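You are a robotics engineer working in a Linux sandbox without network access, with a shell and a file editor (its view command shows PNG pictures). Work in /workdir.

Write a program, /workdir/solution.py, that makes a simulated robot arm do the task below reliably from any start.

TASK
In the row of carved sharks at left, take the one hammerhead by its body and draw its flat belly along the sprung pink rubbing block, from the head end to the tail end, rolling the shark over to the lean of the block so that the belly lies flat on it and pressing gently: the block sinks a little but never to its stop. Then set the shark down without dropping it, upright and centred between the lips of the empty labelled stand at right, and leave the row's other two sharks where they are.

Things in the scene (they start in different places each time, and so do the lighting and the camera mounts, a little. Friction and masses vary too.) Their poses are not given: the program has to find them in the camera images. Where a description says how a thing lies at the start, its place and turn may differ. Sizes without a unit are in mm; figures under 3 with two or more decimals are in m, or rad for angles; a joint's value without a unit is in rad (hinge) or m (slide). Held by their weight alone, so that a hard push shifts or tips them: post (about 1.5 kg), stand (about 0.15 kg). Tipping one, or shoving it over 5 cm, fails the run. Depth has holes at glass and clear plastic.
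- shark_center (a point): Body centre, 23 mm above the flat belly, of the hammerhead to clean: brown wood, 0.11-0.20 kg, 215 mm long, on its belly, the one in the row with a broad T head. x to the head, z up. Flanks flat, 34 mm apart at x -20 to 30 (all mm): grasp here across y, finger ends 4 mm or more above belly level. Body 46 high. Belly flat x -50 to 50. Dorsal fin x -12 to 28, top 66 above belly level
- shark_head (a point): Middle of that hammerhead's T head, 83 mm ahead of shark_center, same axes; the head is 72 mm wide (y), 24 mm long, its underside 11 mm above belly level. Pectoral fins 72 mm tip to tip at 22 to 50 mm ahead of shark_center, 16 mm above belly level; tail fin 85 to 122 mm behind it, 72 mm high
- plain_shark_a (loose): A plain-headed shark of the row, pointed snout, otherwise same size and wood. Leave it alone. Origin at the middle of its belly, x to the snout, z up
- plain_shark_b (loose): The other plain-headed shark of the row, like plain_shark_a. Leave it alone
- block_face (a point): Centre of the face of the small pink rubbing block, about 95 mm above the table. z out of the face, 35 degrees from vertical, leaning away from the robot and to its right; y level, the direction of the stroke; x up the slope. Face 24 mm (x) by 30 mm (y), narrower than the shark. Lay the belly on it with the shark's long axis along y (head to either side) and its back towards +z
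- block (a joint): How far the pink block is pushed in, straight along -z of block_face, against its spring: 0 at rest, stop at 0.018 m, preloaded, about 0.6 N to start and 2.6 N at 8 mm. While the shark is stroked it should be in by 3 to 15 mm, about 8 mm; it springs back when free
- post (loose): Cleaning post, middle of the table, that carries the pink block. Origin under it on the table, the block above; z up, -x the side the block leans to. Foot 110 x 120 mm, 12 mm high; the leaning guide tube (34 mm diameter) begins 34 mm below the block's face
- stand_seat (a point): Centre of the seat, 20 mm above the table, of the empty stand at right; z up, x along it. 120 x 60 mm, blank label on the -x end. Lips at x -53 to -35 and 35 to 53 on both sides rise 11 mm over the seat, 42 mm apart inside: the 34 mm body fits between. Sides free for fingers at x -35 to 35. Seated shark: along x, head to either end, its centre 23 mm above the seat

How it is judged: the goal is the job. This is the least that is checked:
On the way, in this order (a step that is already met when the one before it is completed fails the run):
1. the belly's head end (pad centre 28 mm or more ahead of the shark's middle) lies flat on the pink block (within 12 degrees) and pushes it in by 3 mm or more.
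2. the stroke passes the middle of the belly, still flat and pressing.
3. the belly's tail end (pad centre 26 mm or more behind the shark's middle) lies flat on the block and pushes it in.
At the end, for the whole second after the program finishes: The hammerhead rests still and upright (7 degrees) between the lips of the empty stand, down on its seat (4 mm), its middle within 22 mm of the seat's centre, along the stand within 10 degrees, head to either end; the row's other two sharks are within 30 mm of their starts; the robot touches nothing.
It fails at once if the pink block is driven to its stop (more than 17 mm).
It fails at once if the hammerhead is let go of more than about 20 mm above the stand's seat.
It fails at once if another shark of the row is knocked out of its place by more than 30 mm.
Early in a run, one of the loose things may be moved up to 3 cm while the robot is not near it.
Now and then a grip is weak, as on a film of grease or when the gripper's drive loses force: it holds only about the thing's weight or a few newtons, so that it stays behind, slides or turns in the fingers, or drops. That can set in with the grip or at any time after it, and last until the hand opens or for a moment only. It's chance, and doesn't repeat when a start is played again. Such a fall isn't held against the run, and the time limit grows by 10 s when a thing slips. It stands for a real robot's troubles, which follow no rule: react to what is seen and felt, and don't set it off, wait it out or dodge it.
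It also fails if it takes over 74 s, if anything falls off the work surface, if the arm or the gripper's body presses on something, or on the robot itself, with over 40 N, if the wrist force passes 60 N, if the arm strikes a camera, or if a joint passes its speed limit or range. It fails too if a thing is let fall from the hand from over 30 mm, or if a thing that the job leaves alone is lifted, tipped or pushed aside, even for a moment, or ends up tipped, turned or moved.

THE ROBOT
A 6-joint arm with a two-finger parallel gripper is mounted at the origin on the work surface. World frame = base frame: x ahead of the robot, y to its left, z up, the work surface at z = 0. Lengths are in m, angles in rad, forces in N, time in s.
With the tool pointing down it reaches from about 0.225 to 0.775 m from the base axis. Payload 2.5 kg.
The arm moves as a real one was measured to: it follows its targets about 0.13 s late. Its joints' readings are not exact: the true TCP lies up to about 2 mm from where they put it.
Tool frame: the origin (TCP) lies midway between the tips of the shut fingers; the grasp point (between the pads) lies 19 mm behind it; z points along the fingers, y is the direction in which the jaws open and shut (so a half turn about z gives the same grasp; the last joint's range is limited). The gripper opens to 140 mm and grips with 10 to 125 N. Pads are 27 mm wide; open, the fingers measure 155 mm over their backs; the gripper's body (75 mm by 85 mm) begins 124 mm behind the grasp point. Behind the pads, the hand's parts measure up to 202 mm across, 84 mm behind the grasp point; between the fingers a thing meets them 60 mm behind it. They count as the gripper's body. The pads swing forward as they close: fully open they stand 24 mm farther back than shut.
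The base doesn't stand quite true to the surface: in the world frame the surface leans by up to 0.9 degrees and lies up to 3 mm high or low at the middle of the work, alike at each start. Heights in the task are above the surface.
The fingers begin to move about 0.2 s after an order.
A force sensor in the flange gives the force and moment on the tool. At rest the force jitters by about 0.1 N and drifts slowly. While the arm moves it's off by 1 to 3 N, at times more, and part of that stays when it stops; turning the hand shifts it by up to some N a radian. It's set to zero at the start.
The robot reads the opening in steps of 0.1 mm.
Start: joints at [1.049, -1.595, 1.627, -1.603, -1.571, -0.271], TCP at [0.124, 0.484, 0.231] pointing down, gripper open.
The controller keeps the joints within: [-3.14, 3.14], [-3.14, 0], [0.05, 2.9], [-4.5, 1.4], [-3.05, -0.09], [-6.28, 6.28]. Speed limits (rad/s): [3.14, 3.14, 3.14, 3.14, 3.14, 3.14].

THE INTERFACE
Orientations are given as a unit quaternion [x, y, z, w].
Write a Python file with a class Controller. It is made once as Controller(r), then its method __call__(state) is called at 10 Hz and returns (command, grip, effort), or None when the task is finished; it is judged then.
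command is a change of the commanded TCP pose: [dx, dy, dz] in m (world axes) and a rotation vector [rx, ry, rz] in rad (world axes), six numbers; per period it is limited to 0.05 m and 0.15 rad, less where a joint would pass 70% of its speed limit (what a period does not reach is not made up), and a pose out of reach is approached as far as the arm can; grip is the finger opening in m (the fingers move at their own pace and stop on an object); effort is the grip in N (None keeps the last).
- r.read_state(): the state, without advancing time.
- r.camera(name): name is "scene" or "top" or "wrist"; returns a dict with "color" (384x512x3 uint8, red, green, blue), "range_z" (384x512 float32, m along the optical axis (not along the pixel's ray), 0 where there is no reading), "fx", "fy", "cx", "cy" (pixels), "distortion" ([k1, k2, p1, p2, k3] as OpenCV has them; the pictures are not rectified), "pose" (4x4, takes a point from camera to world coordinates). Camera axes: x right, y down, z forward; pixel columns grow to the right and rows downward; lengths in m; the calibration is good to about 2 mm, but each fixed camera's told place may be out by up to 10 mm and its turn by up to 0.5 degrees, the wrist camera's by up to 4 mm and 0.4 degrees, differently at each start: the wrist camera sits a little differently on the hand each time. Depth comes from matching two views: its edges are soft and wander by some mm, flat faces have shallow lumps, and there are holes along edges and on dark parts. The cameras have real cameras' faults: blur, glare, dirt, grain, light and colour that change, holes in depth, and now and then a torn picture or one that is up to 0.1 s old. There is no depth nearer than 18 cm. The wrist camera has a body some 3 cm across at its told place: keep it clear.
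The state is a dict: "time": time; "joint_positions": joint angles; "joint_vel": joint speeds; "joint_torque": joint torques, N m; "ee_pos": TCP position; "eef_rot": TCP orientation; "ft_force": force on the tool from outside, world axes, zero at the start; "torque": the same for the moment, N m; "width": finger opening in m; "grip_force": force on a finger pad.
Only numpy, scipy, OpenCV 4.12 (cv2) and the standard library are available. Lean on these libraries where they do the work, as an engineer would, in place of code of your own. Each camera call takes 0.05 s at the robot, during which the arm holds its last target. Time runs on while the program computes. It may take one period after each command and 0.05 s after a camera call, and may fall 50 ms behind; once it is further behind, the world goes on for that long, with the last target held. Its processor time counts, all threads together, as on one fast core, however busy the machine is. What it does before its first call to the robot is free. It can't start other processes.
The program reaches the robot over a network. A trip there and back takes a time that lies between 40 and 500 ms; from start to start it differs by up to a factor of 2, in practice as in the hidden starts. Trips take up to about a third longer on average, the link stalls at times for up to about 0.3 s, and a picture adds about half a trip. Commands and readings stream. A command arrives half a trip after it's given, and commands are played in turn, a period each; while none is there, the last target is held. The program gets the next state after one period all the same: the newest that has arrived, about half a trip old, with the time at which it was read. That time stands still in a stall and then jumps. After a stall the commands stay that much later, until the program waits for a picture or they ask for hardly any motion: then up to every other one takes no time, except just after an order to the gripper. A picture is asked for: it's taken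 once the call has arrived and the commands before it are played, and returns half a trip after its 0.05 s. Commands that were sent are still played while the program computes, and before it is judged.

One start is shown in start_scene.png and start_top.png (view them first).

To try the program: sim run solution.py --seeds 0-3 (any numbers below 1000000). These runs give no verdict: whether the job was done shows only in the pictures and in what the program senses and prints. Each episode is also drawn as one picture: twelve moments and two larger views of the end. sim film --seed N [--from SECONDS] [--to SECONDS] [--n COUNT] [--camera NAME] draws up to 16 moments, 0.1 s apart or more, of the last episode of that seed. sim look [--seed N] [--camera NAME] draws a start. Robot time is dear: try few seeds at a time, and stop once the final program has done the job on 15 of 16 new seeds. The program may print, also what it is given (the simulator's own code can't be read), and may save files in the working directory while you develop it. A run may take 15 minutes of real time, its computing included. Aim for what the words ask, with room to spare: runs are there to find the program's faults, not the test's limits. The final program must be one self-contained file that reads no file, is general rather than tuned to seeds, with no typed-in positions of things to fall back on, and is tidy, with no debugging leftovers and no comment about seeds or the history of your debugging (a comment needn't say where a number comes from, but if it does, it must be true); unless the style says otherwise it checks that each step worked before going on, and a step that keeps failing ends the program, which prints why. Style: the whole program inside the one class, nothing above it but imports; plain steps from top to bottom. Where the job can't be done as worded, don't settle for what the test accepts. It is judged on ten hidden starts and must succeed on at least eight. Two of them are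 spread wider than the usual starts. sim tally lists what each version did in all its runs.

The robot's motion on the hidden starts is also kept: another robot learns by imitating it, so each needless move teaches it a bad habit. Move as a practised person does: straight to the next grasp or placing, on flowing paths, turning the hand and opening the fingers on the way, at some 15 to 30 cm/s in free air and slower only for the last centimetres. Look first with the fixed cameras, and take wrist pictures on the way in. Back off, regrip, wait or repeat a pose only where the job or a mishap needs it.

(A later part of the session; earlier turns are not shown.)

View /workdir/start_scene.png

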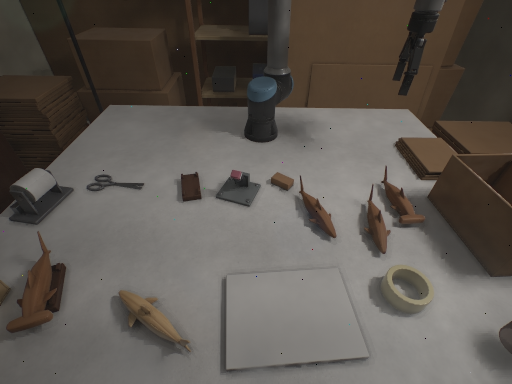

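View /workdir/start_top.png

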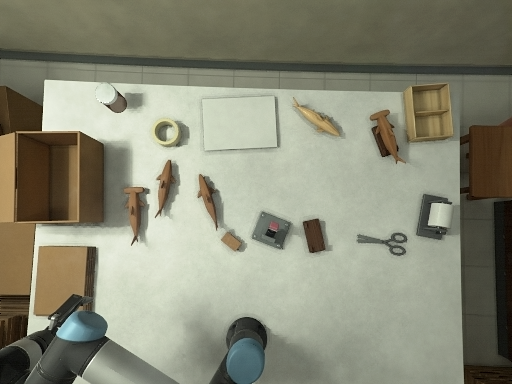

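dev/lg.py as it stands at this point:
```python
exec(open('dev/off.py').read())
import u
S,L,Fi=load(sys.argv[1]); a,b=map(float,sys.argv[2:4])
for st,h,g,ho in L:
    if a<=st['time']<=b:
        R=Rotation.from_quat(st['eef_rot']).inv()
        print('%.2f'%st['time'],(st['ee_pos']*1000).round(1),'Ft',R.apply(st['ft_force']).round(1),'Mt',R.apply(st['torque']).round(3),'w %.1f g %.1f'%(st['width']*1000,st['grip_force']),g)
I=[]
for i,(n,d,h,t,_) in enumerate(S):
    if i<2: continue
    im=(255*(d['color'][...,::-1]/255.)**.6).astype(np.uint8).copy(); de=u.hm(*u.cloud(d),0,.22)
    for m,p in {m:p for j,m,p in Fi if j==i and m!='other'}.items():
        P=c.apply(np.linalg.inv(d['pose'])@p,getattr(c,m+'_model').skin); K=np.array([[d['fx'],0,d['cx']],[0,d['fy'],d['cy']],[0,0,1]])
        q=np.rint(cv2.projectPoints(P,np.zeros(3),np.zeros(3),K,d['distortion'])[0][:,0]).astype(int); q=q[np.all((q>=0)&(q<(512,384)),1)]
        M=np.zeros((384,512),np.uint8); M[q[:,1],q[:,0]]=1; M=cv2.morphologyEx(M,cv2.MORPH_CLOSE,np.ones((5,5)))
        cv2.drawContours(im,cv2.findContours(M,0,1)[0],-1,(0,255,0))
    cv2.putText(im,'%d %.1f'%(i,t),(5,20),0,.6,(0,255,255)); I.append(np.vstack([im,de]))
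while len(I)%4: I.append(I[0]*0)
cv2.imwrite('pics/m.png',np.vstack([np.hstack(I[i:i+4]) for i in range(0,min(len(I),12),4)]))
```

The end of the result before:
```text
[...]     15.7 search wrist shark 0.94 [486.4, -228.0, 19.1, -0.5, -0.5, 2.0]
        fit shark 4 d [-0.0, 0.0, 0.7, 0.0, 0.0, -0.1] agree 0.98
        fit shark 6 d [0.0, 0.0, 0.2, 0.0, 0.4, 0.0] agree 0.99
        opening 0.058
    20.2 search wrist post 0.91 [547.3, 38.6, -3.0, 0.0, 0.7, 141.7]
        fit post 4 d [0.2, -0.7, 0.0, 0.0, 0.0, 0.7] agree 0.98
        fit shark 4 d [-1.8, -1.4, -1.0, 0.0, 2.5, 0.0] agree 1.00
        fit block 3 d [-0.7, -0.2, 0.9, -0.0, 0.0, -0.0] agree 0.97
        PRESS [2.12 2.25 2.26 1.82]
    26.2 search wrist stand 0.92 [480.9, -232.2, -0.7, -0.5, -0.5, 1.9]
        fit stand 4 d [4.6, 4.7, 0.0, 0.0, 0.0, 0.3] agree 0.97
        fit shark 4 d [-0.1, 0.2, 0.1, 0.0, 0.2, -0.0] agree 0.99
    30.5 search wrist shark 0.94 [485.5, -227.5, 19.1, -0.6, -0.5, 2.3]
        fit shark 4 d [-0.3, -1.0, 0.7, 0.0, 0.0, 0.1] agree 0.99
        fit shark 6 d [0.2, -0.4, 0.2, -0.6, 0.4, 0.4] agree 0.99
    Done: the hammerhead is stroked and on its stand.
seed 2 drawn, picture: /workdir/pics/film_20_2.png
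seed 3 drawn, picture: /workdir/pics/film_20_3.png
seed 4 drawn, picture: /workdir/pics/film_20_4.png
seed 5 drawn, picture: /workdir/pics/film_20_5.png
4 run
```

```bash
cd /workdir; echo S2; python3 dev/lg.py 925776 10.8 14; echo S4; python3 dev/lg.py 911208 5.8 7.6; echo S5; python3 dev/lg.py 127310 5.2 7.2;  python3 dev/lg.py 127310 12.9 14;python3 dev/lg.py 127310 17.2 19.2; python3 dev/lg.py 127310 28.3 29.2
```

View /workdir/pics/film_20_5.png

```text
S2
10.82 [ 566.6 -201.4  101.7] Ft [-1.3  1.4  0.2] Mt [-1.328 -0.094  0.025] w 32.9 g 39.7 0.0
10.92 [ 565.8 -199.7  100. ] Ft [-1.4  1.3 -0.7] Mt [-1.332 -0.106  0.028] w 32.9 g 39.7 0.0
11.02 [ 565.6 -197.1   98.8] Ft [-1.5  1.2 -0.7] Mt [-1.33  -0.102  0.028] w 32.9 g 39.8 0.0
11.12 [ 566.2 -193.4   98.2] Ft [-0.9  1.  -1.1] Mt [-1.333 -0.103  0.02 ] w 32.9 g 39.8 0.0
11.22 [ 566.9 -190.    98.1] Ft [-0.7  0.9 -1.1] Mt [-1.333 -0.108  0.02 ] w 32.9 g 39.8 0.0
11.32 [ 567.9 -185.8   98. ] Ft [-1.7  1.  -0.5] Mt [-1.33  -0.116  0.025] w 32.9 g 39.8 0.0
11.43 [ 568.9 -182.    98. ] Ft [-0.8  1.1 -1. ] Mt [-1.33  -0.125  0.017] w 32.9 g 39.8 0.0
11.53 [ 569.9 -178.1   98. ] Ft [-1.1  1.9 -0.2] Mt [-1.326 -0.134  0.026] w 32.9 g 39.8 0.0
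11.62 [ 570.8 -174.2   97.9] Ft [-0.4  2.2 -0.7] Mt [-1.334 -0.16   0.018] w 32.9 g 39.8 0.0
11.72 [ 571.8 -170.3   97.9] Ft [-0.9  1.3 -1.5] Mt [-1.338 -0.159  0.017] w 32.9 g 39.8 0.0
11.82 [ 572.8 -166.4   97.9] Ft [-1.6  1.4 -1.3] Mt [-1.33  -0.175  0.017] w 32.9 g 39.8 0.0
11.92 [ 573.6 -162.9   97.9] Ft [-0.9  1.  -1.3] Mt [-1.332 -0.184  0.02 ] w 32.9 g 39.8 0.0
12.02 [ 574.6 -159.    97.8] Ft [-1.1  1.5 -0.7] Mt [-1.328 -0.195  0.017] w 32.9 g 39.8 0.0
12.12 [ 575.6 -154.8   97.8] Ft [-0.9  2.2 -0.3] Mt [-1.323 -0.204  0.018] w 32.9 g 39.8 0.0
12.22 [ 576.5 -151.3   97.8] Ft [-1.1  2.  -1.6] Mt [-1.329 -0.216  0.019] w 32.9 g 39.8 0.0
12.32 [ 577.6 -147.1   97.8] Ft [-1.2  1.6 -1. ] Mt [-1.328 -0.217  0.022] w 32.9 g 39.8 0.0
12.43 [ 578.5 -143.2   97.7] Ft [-0.6  1.4 -0.8] Mt [-1.327 -0.233  0.03 ] w 32.9 g 39.8 0.0
12.53 [ 579.5 -139.3   97.7] Ft [-1.7  2.1 -1. ] Mt [-1.327 -0.244  0.018] w 32.9 g 39.8 0.0
12.62 [ 580.5 -135.4   97.7] Ft [-1.7  1.  -1. ] Mt [-1.331 -0.253  0.023] w 32.9 g 39.8 0.0
12.72 [ 581.5 -131.8   97.9] Ft [-1.3  2.  -1.7] Mt [-1.332 -0.243  0.025] w 32.9 g 39.8 0.0
12.82 [ 582.7 -128.8   98.6] Ft [-0.6  0.8 -0.7] Mt [-1.326 -0.22   0.029] w 32.9 g 39.8 0.0
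12.93 [ 584.2 -126.8  100. ] Ft [-0.9  1.1  0.3] Mt [-1.349 -0.18   0.027] w 32.9 g 39.8 0.0
13.03 [ 586.  -125.8  102.8] Ft [-0.3  1.2  1. ] Mt [-1.37  -0.102  0.016] w 32.9 g 39.7 0.0
13.12 [ 588.3 -125.7  107.6] Ft [0.1 1.3 1.9] Mt [-1.356 -0.006  0.022] w 32.9 g 39.7 0.0
13.22 [ 591.1 -126.2  115.1] Ft [-0.1  1.8  2.5] Mt [-1.357 -0.005  0.018] w 32.9 g 39.7 0.0
13.32 [ 594.  -127.3  124.6] Ft [0.8 2.1 2. ] Mt [-1.365  0.039  0.022] w 32.9 g 39.7 0.0
13.43 [ 595.7 -129.6  134.5] Ft [0.1 1.7 1.6] Mt [-1.354  0.091  0.022] w 32.9 g 39.7 0.0
13.53 [ 594.8 -134.4  142.7] Ft [1.4 2.2 1.2] Mt [-1.337  0.137  0.017] w 32.9 g 39.6 0.0
13.62 [ 590.7 -142.2  148. ] Ft [-0.5  1.7  0.3] Mt [-1.276  0.151  0.002] w 32.9 g 39.6 0.0
13.72 [ 583.4 -152.8  150.3] Ft [-0.2  1.4  2.4] Mt [-1.204  0.159  0.012] w 32.9 g 39.6 0.0
13.82 [ 573.8 -165.2  150.4] Ft [-1.5  2.4  1.7] Mt [-1.124  0.155  0.009] w 32.9 g 39.6 0.0
13.93 [ 563.3 -178.3  149.6] Ft [0.4 0.4 0.8] Mt [-1.029  0.177  0.027] w 32.9 g 39.6 0.0
S4
5.88 [576.4 237.7   9.4] Ft [ 0.1 -3.8  0.2] Mt [ 0.125 -0.005  0.034] w 53.9 g 0.0 0.0
5.98 [576.6 237.7   9.7] Ft [ 1.2 -4.9 -0.3] Mt [0.298 0.121 0.031] w 32.9 g 39.8 0.0
6.08 [576.5 237.7   9.6] Ft [ 0.5 -4.  -1.9] Mt [ 0.055 -0.05   0.039] w 32.9 g 40.2 0.0
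6.17 [576.5 237.7   9.6] Ft [ 0.3 -4.  -1.9] Mt [ 0.057 -0.039  0.029] w 32.9 g 40.2 0.0
6.28 [576.4 237.7   9.6] Ft [ 0.  -3.7  0.7] Mt [0.126 0.068 0.031] w 32.9 g 39.9 0.0
6.38 [576.2 237.6  10.8] Ft [ 0.7 -3.4  1. ] Mt [ 0.127 -0.009  0.026] w 33.8 g 8.2 0.0
6.48 [576.2 237.6  15.3] Ft [-0.2 -3.8  1.6] Mt [0.176 0.018 0.026] w 33.8 g 7.1 0.0
6.58 [576.2 237.7  24.5] Ft [-0.4 -4.2  1.6] Mt [ 0.179 -0.008  0.036] w 33.8 g 5.7 0.0
6.68 [576.2 237.6  38.7] Ft [-0.4 -3.4  2.3] Mt [ 0.09  -0.024  0.033] w 31.4 g 46.7 0.0
6.78 [576.3 237.5  57. ] Ft [-0.1 -3.9  3.2] Mt [ 0.131 -0.002  0.026] w 31.4 g 46.7 0.0
6.88 [576.1 236.1  76.5] Ft [ 0.8 -5.3  1.3] Mt [0.165 0.004 0.035] w 31.4 g 46.7 0.0
6.97 [575.  232.1  92.7] Ft [ 2.  -3.8  0.9] Mt [0.157 0.019 0.027] w 31.4 g 46.7 0.0
7.08 [572.8 223.7 106.8] Ft [-0.3 -3.6  0.7] Mt [0.143 0.035 0.037] w 31.4 g 46.8 0.0
7.18 [569.1 209.2 117.5] Ft [ 1.3 -3.6  0.9] Mt [0.07  0.115 0.034] w 31.4 g 46.8 0.0
7.28 [565.  193.6 123.5] Ft [ 1.  -3.7  0.2] Mt [-0.038  0.156  0.038] w 31.4 g 46.8 0.0
7.38 [559.7 173.  128.8] Ft [ 0.4 -2.1  1.3] Mt [-0.179  0.21   0.023] w 31.4 g 46.8 0.0
7.47 [555.2 155.2 132.8] Ft [ 1.2 -3.4  0.2] Mt [-0.312  0.249  0.023] w 31.4 g 46.8 0.0
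7.58 [550.1 135.6 137.2] Ft [ 0.8 -2.3  0.1] Mt [-0.417  0.28   0.014] w 31.4 g 46.8 0.0
S5
5.26 [480.4 364.5   6.8] Ft [ 3.   0.7 -0.3] Mt [0.    0.149 0.073] w 53.9 g 0.0 0.0
5.35 [480.5 364.6   6.9] Ft [-0.6  2.2 -6.1] Mt [-0.64  -0.758  0.099] w 32.9 g 39.3 0.0
5.45 [480.5 364.6   7. ] Ft [ 3.1  0.7 -2.7] Mt [0.015 0.132 0.078] w 32.9 g 40.3 0.0
5.56 [480.5 364.6   7. ] Ft [ 3.2  0.6 -2.7] Mt [0.018 0.164 0.051] w 32.9 g 40.3 0.0
5.66 [480.4 364.5   7. ] Ft [3.1 0.9 1.1] Mt [0.    0.216 0.063] w 33.7 g 12.7 0.0
5.75 [480.2 364.4   7.9] Ft [3.3 0.3 1. ] Mt [0.012 0.169 0.069] w 33.7 g 11.5 0.0
5.85 [480.1 364.4  11.7] Ft [3.5 1.4 0.2] Mt [0.002 0.155 0.067] w 33.7 g 10.4 0.0
5.96 [480.2 364.4  20.9] Ft [2.5 0.6 0.5] Mt [0.045 0.178 0.085] w 33.7 g 8.2 0.0
6.06 [480.3 364.5  34.8] Ft [3.5 1.2 1.5] Mt [-0.017  0.216  0.083] w 33.4 g 10.5 0.0
6.15 [480.3 364.3  51.1] Ft [2.6 0.5 2.3] Mt [-0.053  0.136  0.063] w 30.7 g 43.8 0.0
6.26 [480.6 363.   72.6] Ft [2.4 0.2 2.2] Mt [-0.021  0.141  0.066] w 30.7 g 43.8 0.0
6.36 [480.9 358.   91. ] Ft [3.4 0.2 1.8] Mt [0.019 0.163 0.086] w 30.7 g 43.8 0.0
6.46 [481.5 347.3 106. ] Ft [3.4 0.4 1.9] Mt [0.01  0.185 0.076] w 30.7 g 43.9 0.0
6.55 [482.4 331.9 116.4] Ft [2.4 0.8 1.9] Mt [-0.058  0.168  0.06 ] w 30.7 g 43.9 0.0
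6.64 [483.7 311.9 124. ] Ft [ 3.9 -0.3  0.1] Mt [-0.199  0.234  0.067] w 30.7 g 43.9 0.0
6.75 [485.4 284.8 130.7] Ft [2.7 3.8 0.4] Mt [-0.371  0.294  0.07 ] w 30.7 g 43.9 0.0
6.85 [487.  258.6 136.1] Ft [4.3 1.6 2.8] Mt [-0.542  0.29   0.045] w 30.7 g 43.9 0.0
6.95 [488.7 232.3 141.4] Ft [3.6 1.9 2.7] Mt [-0.651  0.333  0.058] w 30.7 g 43.9 0.0
7.05 [490.3 205.9 146.7] Ft [2.7 2.3 0.4] Mt [-0.781  0.297  0.037] w 30.7 g 43.9 0.0
7.15 [492.  179.6 152.1] Ft [0.3 1.6 0.5] Mt [-0.94   0.261  0.011] w 30.7 g 43.9 0.0
12.97 [ 487.5 -225.3   69.8] Ft [2.4 1.2 1.5] Mt [-0.042  0.103  0.073] w 30.7 g 43.8 0.0
13.07 [ 487.5 -225.3   67.7] Ft [2.6 1.  1.2] Mt [-0.057  0.107  0.064] w 30.7 g 43.8 0.0
13.18 [ 487.5 -225.3   65.9] Ft [2.4 1.5 2. ] Mt [-0.074  0.101  0.048] w 30.7 g 43.8 0.0
13.28 [ 487.7 -225.4   65.2] Ft [ 0.5 -0.3 -9.4] Mt [ 0.564 -0.739  0.053] w 30.7 g 44.8 0.058
13.38 [ 487.8 -225.6   65.2] Ft [ -0.6  -1.1 -13.8] Mt [ 0.766 -1.087  0.06 ] w 30.7 g 45.2 0.058
13.48 [ 487.9 -225.7   65.2] Ft [ -0.8  -1.2 -14.5] Mt [ 0.818 -1.181  0.051] w 30.7 g 45.3 0.058
13.57 [ 487.9 -225.7   65.2] Ft [ -1.   -0.8 -14.8] Mt [ 0.821 -1.185  0.055] w 30.7 g 45.3 0.058
13.68 [ 487.6 -225.4   64.4] Ft [2.4 1.6 0.3] Mt [-0.081  0.109  0.045] w 46.8 g 0.0 0.058
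13.78 [ 487.6 -225.4   64.2] Ft [ 2.6  1.4 -0.1] Mt [-0.092  0.129  0.058] w 58.0 g 0.0 0.058
13.88 [ 487.6 -225.4   64.2] Ft [2.5 1.7 0.3] Mt [-0.087  0.129  0.054] w 58.0 g 0.0 0.058
13.97 [ 487.5 -225.3   64.7] Ft [2.5 1.3 0.4] Mt [-0.082  0.112  0.047] w 58.0 g 0.0 0.058
17.27 [ 488.2 -227.8   31.3] Ft [ 2.9  0.9 -0.3] Mt [-0.057  0.147  0.064] w 58.0 g 0.0 0.0
17.37 [ 488.3 -227.8   30.2] Ft [ 2.3  0.9 -0.3] Mt [-0.033  0.142  0.063] w 58.0 g 0.0 0.0
17.47 [ 488.3 -227.8   29.8] Ft [2.2 0.8 0.3] Mt [-0.055  0.138  0.057] w 58.0 g 0.0 0.0
17.57 [ 488.3 -227.8   29.8] Ft [2.3 0.8 0.4] Mt [-0.058  0.139  0.063] w 58.0 g 0.0 0.0
17.67 [ 488.3 -227.9   29.8] Ft [2.4 0.9 0.1] Mt [-0.056  0.132  0.061] w 41.9 g 0.0 0.0
17.77 [ 488.5 -228.    30. ] Ft [ 2.6  1.1 -2.3] Mt [-0.057  0.117  0.052] w 32.9 g 40.1 0.0
17.88 [ 488.5 -228.    30. ] Ft [ 2.5  1.4 -2.5] Mt [-0.072  0.124  0.05 ] w 32.9 g 40.1 0.0
17.97 [ 488.4 -228.    30. ] Ft [ 3.   1.5 -0.4] Mt [-0.191  0.283  0.064] w 32.9 g 40.1 0.0
18.07 [ 488.2 -227.8   30.2] Ft [2.9 1.4 1.8] Mt [-0.081  0.141  0.061] w 33.4 g 25.0 0.0
18.17 [ 488.1 -227.7   32.5] Ft [2.1 1.4 1.9] Mt [-0.069  0.122  0.043] w 33.4 g 23.9 0.0
18.27 [ 488.1 -227.7   38.8] Ft [2.1 0.6 3. ] Mt [-0.062  0.127  0.058] w 32.8 g 45.3 0.0
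18.37 [ 488.1 -227.7   50.1] Ft [1.5 0.7 2. ] Mt [-0.073  0.122  0.052] w 32.8 g 45.3 0.0
18.47 [ 488.3 -227.1   66. ] Ft [3.7 1.5 2.3] Mt [-0.125  0.114  0.061] w 32.8 g 45.3 0.0
18.56 [ 488.6 -224.5   82.4] Ft [3.7 1.5 2.4] Mt [-0.189  0.085  0.058] w 32.8 g 45.4 0.0
18.67 [ 489.1 -216.2  100.5] Ft [2.2 2.4 2.3] Mt [-0.26   0.088  0.048] w 32.8 g 45.4 0.0
18.77 [ 490.  -200.7  115. ] Ft [3.2 2.7 0.5] Mt [-0.347  0.107  0.046] w 32.8 g 45.4 0.0
18.88 [ 491.2 -180.4  124.9] Ft [ 0.5  1.8 -0.1] Mt [-0.445  0.143  0.038] w 32.8 g 45.4 0.0
18.98 [ 492.5 -156.3  132.7] Ft [2.4 2.  1.7] Mt [-0.536  0.164  0.01 ] w 32.8 g 45.5 0.0
19.07 [ 493.9 -130.7  139.7] Ft [2.1 1.7 1.6] Mt [-0.689  0.225  0.029] w 32.8 g 45.5 0.0
19.17 [ 495.2 -106.9  145.9] Ft [0.4 2.7 1.2] Mt [-0.78   0.177  0.017] w 32.8 g 45.5 0.0
28.38 [ 488.5 -225.8   31.5] Ft [  0.8  -1.1 -13.9] Mt [ 0.87  -1.084  0.091] w 32.8 g 47.1 0.0
28.48 [ 488.7 -226.1   31.5] Ft [ -0.8  -2.3 -18.9] Mt [ 1.174 -1.587  0.059] w 32.8 g 47.5 0.058
28.57 [ 488.7 -226.2   31.5] Ft [ -1.2  -2.2 -20.5] Mt [ 1.266 -1.715  0.068] w 32.8 g 47.7 0.058
28.67 [ 488.8 -226.2   31.5] Ft [ -1.4  -2.5 -20.7] Mt [ 1.282 -1.731  0.058] w 32.8 g 47.7 0.058
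28.77 [ 488.8 -226.2   31.5] Ft [ -1.3  -2.1 -20.7] Mt [ 1.299 -1.75   0.065] w 32.8 g 47.7 0.058
28.88 [ 488.4 -225.8   30.6] Ft [ 2.2  0.9 -0.4] Mt [-0.061  0.012  0.048] w 51.0 g 0.0 0.058
28.97 [ 488.3 -225.8   30.4] Ft [ 2.2  1.1 -0.3] Mt [-0.067  0.015  0.041] w 58.0 g 0.0 0.058
29.07 [ 488.3 -225.8   30.4] Ft [2.4 1.4 0.1] Mt [-0.064  0.026  0.048] w 58.0 g 0.0 0.058
29.18 [ 488.2 -225.7   30.9] Ft [1.5 1.8 0.1] Mt [-0.072  0.023  0.052] w 58.0 g 0.0 0.058
```

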